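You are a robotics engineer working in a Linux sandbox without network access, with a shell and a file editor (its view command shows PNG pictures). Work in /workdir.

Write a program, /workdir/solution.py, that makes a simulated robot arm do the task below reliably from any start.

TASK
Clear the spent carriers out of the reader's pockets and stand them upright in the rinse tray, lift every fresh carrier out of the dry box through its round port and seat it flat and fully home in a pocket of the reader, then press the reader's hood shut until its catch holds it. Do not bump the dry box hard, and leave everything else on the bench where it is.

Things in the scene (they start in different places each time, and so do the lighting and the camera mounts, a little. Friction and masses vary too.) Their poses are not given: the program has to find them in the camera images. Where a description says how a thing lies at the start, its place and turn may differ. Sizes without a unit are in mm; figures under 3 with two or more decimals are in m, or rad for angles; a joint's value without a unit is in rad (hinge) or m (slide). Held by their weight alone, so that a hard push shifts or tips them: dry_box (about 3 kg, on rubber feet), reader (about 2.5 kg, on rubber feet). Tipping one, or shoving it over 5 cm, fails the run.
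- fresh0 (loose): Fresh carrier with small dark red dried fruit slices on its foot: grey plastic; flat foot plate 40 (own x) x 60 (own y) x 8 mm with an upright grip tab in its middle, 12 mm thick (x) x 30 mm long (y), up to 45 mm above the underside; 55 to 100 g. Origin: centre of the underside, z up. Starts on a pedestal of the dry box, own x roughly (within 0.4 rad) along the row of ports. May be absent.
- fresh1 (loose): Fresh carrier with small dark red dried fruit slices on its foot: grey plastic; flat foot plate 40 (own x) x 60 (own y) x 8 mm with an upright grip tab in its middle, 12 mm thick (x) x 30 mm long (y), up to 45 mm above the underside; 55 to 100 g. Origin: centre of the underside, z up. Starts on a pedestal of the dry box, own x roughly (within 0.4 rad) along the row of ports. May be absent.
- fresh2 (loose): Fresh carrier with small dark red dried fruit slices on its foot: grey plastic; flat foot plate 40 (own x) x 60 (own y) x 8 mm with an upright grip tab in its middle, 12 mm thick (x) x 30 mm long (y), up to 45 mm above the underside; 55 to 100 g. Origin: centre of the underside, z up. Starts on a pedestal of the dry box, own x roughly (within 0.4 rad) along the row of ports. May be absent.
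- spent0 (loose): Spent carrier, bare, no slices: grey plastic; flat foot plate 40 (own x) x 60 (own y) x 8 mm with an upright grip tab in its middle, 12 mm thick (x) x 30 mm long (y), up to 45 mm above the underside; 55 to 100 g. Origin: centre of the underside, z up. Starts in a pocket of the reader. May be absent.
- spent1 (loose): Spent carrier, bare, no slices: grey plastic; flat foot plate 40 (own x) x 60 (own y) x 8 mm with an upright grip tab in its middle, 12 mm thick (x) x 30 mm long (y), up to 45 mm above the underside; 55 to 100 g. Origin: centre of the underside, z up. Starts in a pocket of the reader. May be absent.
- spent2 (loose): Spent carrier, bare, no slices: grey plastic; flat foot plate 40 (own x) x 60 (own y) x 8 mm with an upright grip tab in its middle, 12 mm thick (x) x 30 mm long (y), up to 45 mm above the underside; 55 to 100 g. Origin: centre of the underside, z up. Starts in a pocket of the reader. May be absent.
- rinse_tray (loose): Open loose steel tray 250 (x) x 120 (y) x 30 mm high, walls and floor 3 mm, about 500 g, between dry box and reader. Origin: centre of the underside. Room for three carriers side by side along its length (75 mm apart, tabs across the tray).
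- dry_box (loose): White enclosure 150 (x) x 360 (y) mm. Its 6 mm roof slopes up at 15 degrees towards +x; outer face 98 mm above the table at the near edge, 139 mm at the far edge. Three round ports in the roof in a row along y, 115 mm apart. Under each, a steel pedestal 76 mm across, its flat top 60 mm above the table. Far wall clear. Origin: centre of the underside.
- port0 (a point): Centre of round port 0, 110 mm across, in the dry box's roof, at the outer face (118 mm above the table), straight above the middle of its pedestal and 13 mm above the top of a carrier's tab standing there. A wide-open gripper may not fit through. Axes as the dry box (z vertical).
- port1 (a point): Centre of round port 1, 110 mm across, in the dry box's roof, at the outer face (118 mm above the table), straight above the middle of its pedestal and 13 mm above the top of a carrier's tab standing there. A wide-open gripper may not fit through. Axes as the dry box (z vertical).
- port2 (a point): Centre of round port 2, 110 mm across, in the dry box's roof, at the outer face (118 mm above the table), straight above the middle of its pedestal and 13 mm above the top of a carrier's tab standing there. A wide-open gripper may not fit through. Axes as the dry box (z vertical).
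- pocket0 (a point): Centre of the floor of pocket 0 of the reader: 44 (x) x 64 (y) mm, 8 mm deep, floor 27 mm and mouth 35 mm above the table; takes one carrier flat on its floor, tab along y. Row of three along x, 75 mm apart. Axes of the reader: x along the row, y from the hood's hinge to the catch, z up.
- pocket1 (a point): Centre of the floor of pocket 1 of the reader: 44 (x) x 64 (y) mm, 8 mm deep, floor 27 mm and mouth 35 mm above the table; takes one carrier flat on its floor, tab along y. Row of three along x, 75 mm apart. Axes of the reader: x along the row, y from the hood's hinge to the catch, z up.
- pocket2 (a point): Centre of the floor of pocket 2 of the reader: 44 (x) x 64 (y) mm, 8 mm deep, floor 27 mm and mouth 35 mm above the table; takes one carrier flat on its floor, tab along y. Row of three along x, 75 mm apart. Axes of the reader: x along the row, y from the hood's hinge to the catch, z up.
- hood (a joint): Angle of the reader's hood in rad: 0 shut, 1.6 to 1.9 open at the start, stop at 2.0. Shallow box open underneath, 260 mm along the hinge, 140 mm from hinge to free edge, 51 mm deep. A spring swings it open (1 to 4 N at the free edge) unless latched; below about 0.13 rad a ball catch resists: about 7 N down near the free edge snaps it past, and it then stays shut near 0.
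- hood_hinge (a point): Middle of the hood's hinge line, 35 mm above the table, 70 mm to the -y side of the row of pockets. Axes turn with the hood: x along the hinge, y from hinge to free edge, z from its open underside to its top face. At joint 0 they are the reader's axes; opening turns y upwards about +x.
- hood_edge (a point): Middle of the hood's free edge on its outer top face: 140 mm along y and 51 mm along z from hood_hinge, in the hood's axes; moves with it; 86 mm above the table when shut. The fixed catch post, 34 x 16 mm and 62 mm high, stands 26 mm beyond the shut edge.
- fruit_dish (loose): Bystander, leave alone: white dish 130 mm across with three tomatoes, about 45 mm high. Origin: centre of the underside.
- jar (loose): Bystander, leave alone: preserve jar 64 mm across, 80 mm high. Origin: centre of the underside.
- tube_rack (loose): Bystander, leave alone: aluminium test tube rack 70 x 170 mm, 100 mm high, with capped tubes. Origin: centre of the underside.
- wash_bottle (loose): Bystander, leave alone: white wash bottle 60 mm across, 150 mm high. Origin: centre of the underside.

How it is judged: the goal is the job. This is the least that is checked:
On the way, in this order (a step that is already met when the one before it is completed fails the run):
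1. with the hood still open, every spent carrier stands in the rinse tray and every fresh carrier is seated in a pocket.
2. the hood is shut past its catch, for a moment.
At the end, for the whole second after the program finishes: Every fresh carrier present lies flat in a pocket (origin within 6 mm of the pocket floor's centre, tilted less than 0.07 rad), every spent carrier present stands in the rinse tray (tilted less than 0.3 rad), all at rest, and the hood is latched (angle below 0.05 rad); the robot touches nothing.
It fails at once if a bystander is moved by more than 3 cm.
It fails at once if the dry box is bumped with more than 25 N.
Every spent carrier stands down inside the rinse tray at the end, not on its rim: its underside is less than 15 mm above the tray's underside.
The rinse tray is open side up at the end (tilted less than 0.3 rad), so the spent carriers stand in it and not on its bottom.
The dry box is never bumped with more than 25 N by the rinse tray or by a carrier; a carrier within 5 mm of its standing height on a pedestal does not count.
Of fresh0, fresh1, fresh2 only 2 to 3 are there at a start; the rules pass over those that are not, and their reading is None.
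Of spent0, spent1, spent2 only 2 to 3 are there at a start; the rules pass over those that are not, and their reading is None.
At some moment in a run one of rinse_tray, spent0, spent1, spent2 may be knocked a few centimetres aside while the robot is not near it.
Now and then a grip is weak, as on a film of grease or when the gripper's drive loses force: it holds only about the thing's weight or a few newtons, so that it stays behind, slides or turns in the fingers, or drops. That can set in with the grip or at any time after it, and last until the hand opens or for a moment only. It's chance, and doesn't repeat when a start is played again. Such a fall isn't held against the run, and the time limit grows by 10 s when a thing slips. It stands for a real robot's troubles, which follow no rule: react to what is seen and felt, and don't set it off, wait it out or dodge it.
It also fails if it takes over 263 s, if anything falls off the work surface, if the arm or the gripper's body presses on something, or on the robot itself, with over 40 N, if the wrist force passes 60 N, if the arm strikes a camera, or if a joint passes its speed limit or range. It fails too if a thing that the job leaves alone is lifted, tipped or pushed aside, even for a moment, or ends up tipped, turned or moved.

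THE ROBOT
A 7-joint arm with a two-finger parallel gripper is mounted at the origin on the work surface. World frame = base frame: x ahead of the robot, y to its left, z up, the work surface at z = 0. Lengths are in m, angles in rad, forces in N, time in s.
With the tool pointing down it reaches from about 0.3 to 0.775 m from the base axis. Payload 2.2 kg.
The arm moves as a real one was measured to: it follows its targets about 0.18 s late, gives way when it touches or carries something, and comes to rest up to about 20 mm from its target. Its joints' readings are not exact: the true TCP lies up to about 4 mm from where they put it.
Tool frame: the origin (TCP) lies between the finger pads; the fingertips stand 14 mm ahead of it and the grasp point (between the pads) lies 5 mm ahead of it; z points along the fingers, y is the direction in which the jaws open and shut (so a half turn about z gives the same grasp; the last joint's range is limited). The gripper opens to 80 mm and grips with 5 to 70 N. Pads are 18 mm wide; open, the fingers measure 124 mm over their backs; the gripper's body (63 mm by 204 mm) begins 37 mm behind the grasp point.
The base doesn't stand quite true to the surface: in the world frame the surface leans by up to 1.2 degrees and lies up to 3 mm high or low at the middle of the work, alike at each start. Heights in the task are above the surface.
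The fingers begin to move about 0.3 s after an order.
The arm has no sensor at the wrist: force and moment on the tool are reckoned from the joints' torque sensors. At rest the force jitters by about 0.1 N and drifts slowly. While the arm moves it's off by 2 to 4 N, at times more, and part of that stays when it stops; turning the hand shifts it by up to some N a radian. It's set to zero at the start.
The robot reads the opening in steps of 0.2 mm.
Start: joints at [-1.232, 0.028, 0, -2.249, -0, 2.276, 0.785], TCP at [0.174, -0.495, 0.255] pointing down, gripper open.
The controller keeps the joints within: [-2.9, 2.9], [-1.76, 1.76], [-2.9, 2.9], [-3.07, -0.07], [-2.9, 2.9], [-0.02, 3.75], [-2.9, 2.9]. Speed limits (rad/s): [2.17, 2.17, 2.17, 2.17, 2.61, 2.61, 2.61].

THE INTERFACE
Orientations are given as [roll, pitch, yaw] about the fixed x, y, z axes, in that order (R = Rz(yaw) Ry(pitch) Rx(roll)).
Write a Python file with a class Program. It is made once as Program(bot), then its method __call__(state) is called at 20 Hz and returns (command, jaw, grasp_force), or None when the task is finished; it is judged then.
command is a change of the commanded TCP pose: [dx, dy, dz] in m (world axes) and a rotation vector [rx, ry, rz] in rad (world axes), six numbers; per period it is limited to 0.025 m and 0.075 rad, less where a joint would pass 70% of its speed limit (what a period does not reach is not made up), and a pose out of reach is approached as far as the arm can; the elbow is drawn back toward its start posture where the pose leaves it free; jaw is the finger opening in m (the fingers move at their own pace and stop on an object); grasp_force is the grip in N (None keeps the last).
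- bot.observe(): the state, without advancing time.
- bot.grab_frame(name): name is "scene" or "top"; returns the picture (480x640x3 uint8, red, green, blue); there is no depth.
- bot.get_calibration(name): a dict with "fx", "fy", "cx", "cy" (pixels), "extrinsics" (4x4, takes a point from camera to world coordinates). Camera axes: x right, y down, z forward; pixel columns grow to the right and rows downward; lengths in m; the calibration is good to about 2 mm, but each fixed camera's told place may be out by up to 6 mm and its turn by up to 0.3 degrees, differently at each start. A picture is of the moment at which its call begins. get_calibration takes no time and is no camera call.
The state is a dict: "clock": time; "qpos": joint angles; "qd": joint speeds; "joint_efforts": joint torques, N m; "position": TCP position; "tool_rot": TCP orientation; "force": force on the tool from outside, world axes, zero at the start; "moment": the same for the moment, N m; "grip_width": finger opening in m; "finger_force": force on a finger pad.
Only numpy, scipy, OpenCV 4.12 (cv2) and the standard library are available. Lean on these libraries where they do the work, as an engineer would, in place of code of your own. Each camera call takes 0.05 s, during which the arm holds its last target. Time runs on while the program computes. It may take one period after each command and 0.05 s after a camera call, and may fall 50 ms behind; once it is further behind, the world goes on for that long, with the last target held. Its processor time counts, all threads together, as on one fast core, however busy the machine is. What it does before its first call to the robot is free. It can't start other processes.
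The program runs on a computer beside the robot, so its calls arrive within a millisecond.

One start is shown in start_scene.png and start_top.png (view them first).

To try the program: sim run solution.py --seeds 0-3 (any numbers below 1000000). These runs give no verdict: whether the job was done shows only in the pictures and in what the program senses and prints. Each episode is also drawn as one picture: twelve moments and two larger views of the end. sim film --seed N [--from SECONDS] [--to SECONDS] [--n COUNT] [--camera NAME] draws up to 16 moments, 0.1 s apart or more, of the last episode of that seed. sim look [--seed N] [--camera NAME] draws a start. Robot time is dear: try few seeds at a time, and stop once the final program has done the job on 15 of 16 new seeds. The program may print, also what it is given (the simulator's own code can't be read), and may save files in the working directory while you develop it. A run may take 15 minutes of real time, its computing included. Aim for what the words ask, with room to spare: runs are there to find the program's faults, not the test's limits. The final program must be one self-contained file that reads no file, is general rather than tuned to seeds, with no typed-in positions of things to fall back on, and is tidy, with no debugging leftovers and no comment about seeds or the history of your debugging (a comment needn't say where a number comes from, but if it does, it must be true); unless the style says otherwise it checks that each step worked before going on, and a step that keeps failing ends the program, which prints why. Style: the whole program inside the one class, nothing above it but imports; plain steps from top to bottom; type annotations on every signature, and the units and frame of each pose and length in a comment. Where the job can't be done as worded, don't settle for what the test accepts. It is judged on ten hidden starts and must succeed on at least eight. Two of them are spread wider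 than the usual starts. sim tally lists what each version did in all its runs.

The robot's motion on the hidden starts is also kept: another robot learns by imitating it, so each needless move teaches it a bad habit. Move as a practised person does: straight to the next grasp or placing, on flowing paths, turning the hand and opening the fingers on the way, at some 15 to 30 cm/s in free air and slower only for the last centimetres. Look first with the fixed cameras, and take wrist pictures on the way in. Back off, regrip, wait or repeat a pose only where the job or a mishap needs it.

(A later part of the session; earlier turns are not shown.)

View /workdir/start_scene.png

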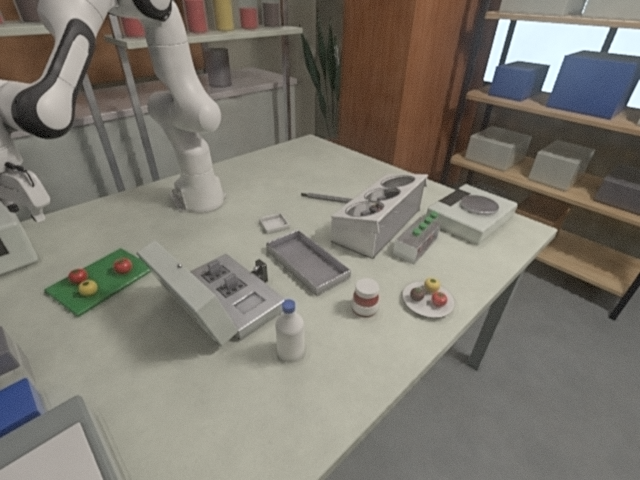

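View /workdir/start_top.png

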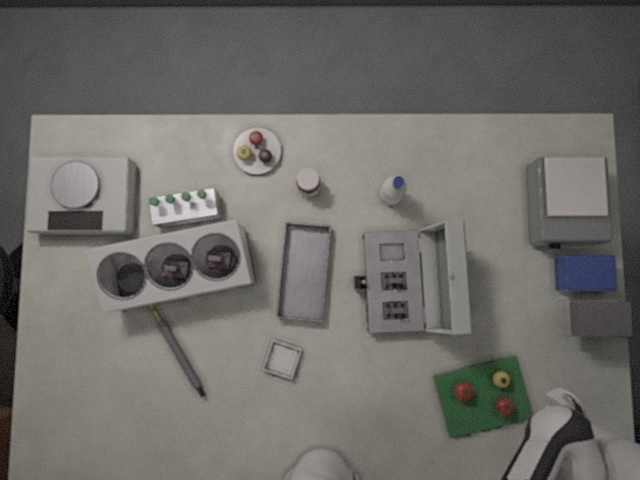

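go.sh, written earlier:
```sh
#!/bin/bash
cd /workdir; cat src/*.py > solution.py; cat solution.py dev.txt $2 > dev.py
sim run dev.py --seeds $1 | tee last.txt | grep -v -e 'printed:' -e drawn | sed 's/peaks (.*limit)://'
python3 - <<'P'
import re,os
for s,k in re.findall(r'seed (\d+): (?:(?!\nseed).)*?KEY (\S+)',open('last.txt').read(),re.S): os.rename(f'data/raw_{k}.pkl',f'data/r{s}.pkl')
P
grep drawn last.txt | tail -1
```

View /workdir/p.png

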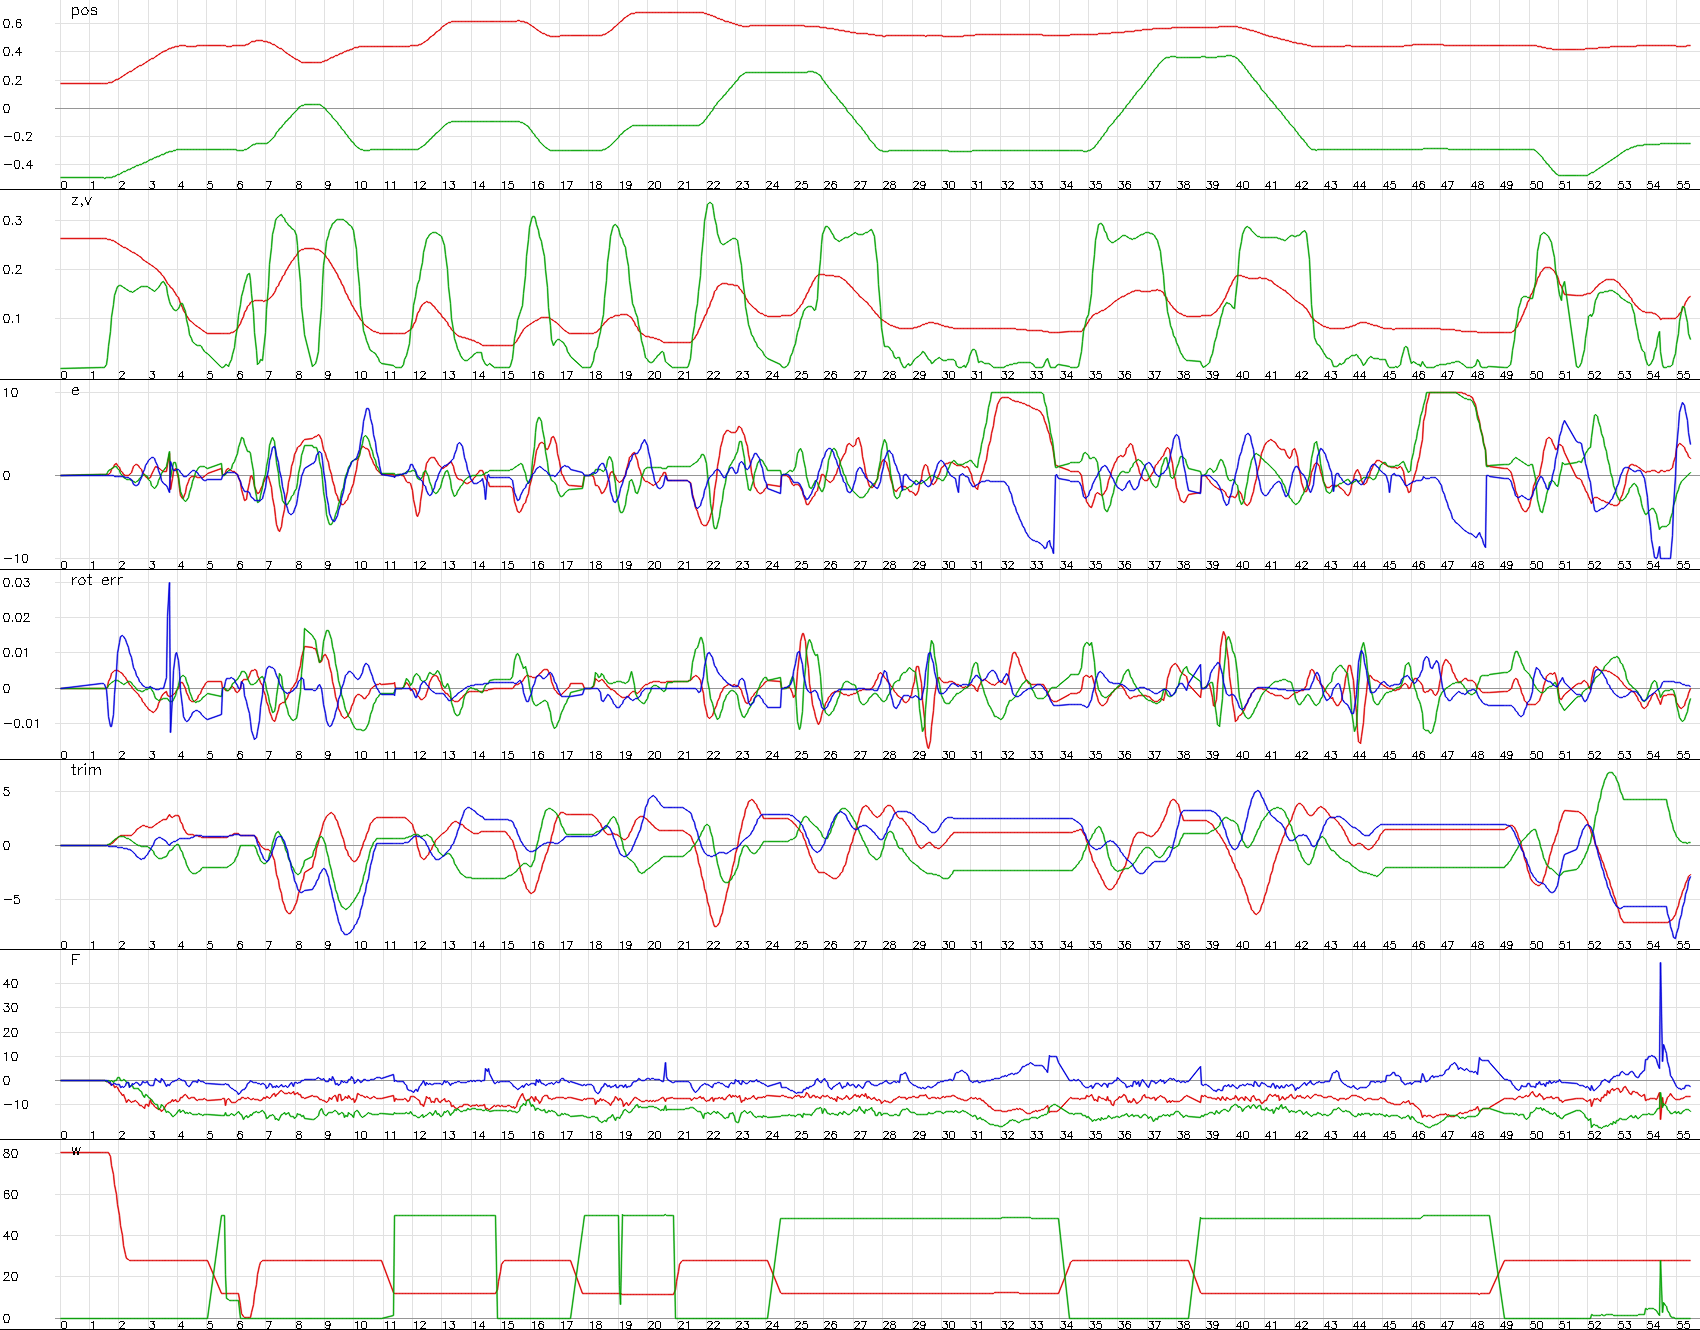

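View /workdir/pics/film_34_3.png

```bash
cd /workdir; mkdir -p keep; for i in 0 1 2 3; do cp data/r$i.pkl keep/a$i.pkl; done; cat > probe.txt <<'E'

Dev=Program
class Program(Dev):
    def probe(s,axes):
        pk=s.for_arm(s.nearest(s.pockets(),s.tcp));g=s.raised(s.tcp,.002);out=[];w=s.state['grip_width']
        s.halt(s.tcp);yield from s.move(g,.02);yield from s.hold(.4)
        for a in axes:
            v=[]
            for sg in(1,-1):
                yield from s.move(s.displaced(g,[*(sg*.015*pk[:3,a]),0,0,0]),.04,True);yield from s.hold(.6,True)
                v.append(s.within(pk,s.tcp@s.level_pose([0,0,.039]))[a])
            out+=[np.mean(v),v[0]-v[1]];g[:3,3]+=pk[:3,a]*(np.mean(v)-s.within(pk,g)[a])
            yield from s.move(g,.04,True);yield from s.hold(.3,True)
        s.P('PROBE',s.held.kind,mm(out),mm(w),mm(s.state['grip_width']),pk[:2,3],'yaw %.2f'%np.arctan2(pk[1,0],pk[0,0]),'from %.2f'%np.arctan(s.held.pose[1,0]/s.held.pose[0,0]),mm(s.sightings[0][1]),mm(s.sightings[1][1]))
    def work_jaw(s,o):
        if o>0 and s.held.kind=='fresh':yield from s.probe([0,1])
        yield from super().work_jaw(o)
        if o==0 and s.held.kind=='spent':yield from s.probe([0])
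    def shut_hood(s):
        return;yield
E
./go.sh 4-9 probe.txt | grep -e seed -e PROBE -e 'down fresh' -e MISH -e Stop -e WEAK
```

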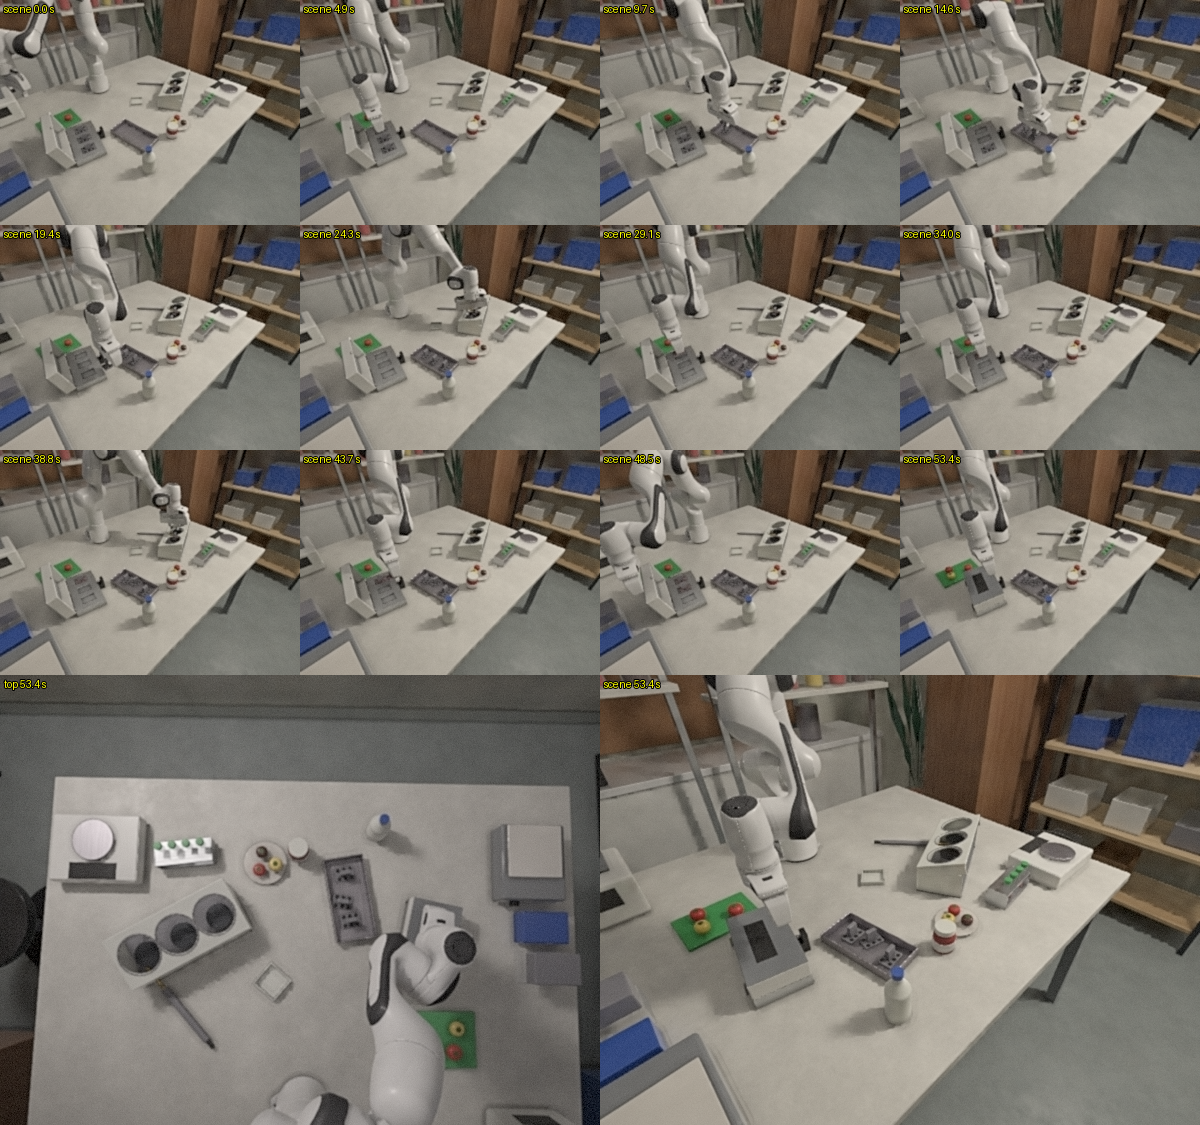

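```text
seed 4: ran (65.68 s, 2.98 s of it while the program computed)
    9.2 PROBE spent [-1.2  4.5] 11.8 11.8 [ 0.477 -0.271] yaw 0.01 from 0.01 [-5.6  1.1] [-5.3  0.7]
    18.6 PROBE spent [0.7 4.8] 11.6 11.6 [ 0.552 -0.269] yaw 0.01 from -0.01 [-5.6  1.1] [-5.3  0.7]
    21.1 WEAK 21.1 0.011803999999999999 [ 0.548 -0.019  0.055]
    28.9 down fresh 8.0 [ 1.   1.   8.   3.4 -4.4  0.3] 12.0
    40.7 PROBE fresh [ 2.4  5.4 -2.1  5.3] 12.0 11.8 [ 0.477 -0.27 ] yaw 0.01 from -0.46 [-5.6  1.1] [-5.3  0.7]
    49.6 down fresh 9.4 [ 2.1  1.5  9.4  3.8 -5.4  1.5] 12.0
    61.3 PROBE fresh [ 2.5  6.  -2.9  5.5] 12.0 11.8 [ 0.552 -0.269] yaw 0.01 from -0.13 [-5.6  1.1] [-5.3  0.7]
seed 5: ran (67.51 s, 2.96 s of it while the program computed)
    5.7 WEAK 29.0 0.011803999999999999 [ 0.394 -0.351  0.072]
    9.2 PROBE spent [-0.6  4.5] 11.6 11.8 [ 0.395 -0.351] yaw -0.13 from -0.11 [-3.2  2.1] [-2.8  1.3]
    19.1 PROBE spent [0.2 4.4] 11.8 11.8 [ 0.544 -0.369] yaw -0.13 from -0.13 [-3.2  2.1] [-2.8  1.3]
    30.3 down fresh 8.0 [ 2.4  0.4  8.   3.  -7.2 -0.4] 12.3
    42.2 PROBE fresh [ 1.7  6.2 -3.4  5.3] 12.3 11.8 [ 0.47 -0.36] yaw -0.13 from -0.54 [-3.2  2.1] [-2.8  1.3]
    51.4 down fresh 8.8 [ 1.4  1.   8.8  4.6 -7.6 -2. ] 12.0
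    63.2 PROBE fresh [ 1.1  4.4 -2.1  5.2] 11.8 11.8 [ 0.395 -0.35 ] yaw -0.13 from -0.04 [-3.2  2.1] [-2.8  1.3]
seed 6: ran (80.33 s, 3.43 s of it while the program computed)
    9.1 PROBE spent [-1.7  3.2] 11.8 11.8 [ 0.407 -0.365] yaw -0.08 from -0.08 [-2.6 -3.2] [-2.1 -3.6]
    16.8 WEAK 11.9 0.012031 [ 0.556 -0.377  0.071]
    19.9 PROBE spent [2.  8.7] 11.8 11.6 [ 0.556 -0.377] yaw -0.08 from -0.08 [-2.6 -3.2] [-2.1 -3.6]
    29.1 PROBE spent [-0.9  4. ] 11.8 11.8 [ 0.481 -0.371] yaw -0.08 from -0.06 [-2.6 -3.2] [-2.1 -3.6]
    41.8 down fresh 6.9 [ 1.7  1.1  6.9  7.1 -9.   1. ] 12.0
    53.5 PROBE fresh [-0.   4.6 -3.   5. ] 11.8 11.8 [ 0.407 -0.365] yaw -0.08 from 0.41 [-2.6 -3.2] [-2.1 -3.6]
    64.2 down fresh 9.1 [ 3.4  1.   9.1  4.9 -6.1  2.7] 12.0
    75.9 PROBE fresh [ 0.6  5.7 -3.4  5. ] 12.0 11.8 [ 0.481 -0.371] yaw -0.08 from 0.62 [-2.6 -3.2] [-2.1 -3.6]
seed 7: ran (100.28 s, 3.98 s of it while the program computed)
    6.8 WEAK 28.1 0.011803999999999999 [ 0.449 -0.294  0.074]
    9.2 PROBE spent [0.1 5.6] 11.8 11.6 [ 0.448 -0.288] yaw 0.03 from 0.01 [-2.6 -2.2] [-1.7 -2.1]
    15.6 WEAK 29.9 0.011803999999999999 [ 0.522 -0.285  0.071]
    19.0 PROBE spent [-1.8  5.1] 11.8 11.8 [ 0.523 -0.285] yaw 0.03 from 0.03 [-2.6 -2.2] [-1.7 -2.1]
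    28.8 PROBE spent [-1.4  4.2] 11.8 11.8 [ 0.598 -0.283] yaw 0.03 from 0.03 [-2.6 -2.2] [-1.7 -2.1]
    40.0 down fresh 8.0 [ 1.2  1.   8.   5.8 -7.2 -1.5] 12.0
    51.8 PROBE fresh [ 0.1  4.9 -2.1  5. ] 12.0 11.8 [ 0.448 -0.288] yaw 0.03 from 0.53 [-2.6 -2.2] [-1.7 -2.1]
    61.6 down fresh 10.2 [ 2.4  2.  10.2  7.7 -5.1  2.6] 12.0
    73.4 PROBE fresh [ 0.1  5.6 -2.3  5.2] 12.0 11.8 [ 0.523 -0.285] yaw 0.03 from 0.25 [-2.6 -2.2] [-1.7 -2.1]
    84.0 down fresh 10.1 [ 2.7  2.7 10.1  4.9 -2.3  6.9] 12.0
    95.8 PROBE fresh [-0.2  5.4 -2.6  5.2] 12.0 11.8 [ 0.598 -0.283] yaw 0.03 from -0.07 [-2.6 -2.2] [-1.7 -2.1]
seed 8: ran (77.83 s, 3.98 s of it while the program computed)
    9.0 PROBE spent [0.1 4.6] 11.6 11.6 [ 0.399 -0.352] yaw -0.25 from -0.26 [-2.4 -3.9] [-1.3 -3.8]
    18.8 PROBE spent [0.7 4.8] 11.6 11.6 [ 0.471 -0.37 ] yaw -0.25 from -0.25 [-2.4 -3.9] [-1.3 -3.8]
    29.2 PROBE spent [0.6 4.7] 11.6 11.6 [ 0.544 -0.389] yaw -0.25 from -0.25 [-2.4 -3.9] [-1.3 -3.8]
    40.2 down fresh 7.9 [ 1.3  1.2  7.9  6.2 -7.5 -1.7] 11.8
    51.9 PROBE fresh [ 1.7  4.9 -1.4  5.2] 11.8 11.8 [ 0.399 -0.353] yaw -0.25 from 0.24 [-2.4 -3.9] [-1.3 -3.8]
    61.7 down fresh 7.8 [ 2.4  0.6  7.8  6.  -8.8 -1. ] 12.0
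    73.5 PROBE fresh [ 1.6  5.  -4.1  4.9] 11.8 11.8 [ 0.472 -0.37 ] yaw -0.25 from 0.49 [-2.4 -3.9] [-1.3 -3.8]
seed 9: ran (76.17 s, 3.52 s of it while the program computed)
    5.7 WEAK 12.1 0.012031 [ 0.462 -0.32   0.07 ]
    8.9 PROBE spent [0.4 3.7] 11.8 11.6 [ 0.46  -0.319] yaw -0.10 from -0.10 [4.3 1.5] [5.4 1.9]
    18.5 PROBE spent [0.6 3.4] 11.8 11.8 [ 0.535 -0.327] yaw -0.10 from -0.08 [4.3 1.5] [5.4 1.9]
    28.4 PROBE spent [0.5 4.7] 11.8 11.8 [ 0.609 -0.334] yaw -0.10 from -0.11 [4.3 1.5] [5.4 1.9]
    38.5 down fresh 8.8 [0.6 2.1 8.8 7.4 2.5 3.2] 11.6
    50.4 PROBE fresh [ 0.5  3.9 -3.4  4.9] 11.6 11.6 [ 0.609 -0.334] yaw -0.10 from 0.38 [4.3 1.5] [5.4 1.9]
    60.0 down fresh 8.8 [ 1.8  1.5  8.8  6.5 -5.   2.1] 12.0
    71.7 PROBE fresh [ 2.   5.7 -3.2  5.3] 12.0 11.8 [ 0.535 -0.327] yaw -0.10 from 0.34 [4.3 1.5] [5.4 1.9]
seed 9 drawn, picture: /workdir/pics/film_40_9.png
```

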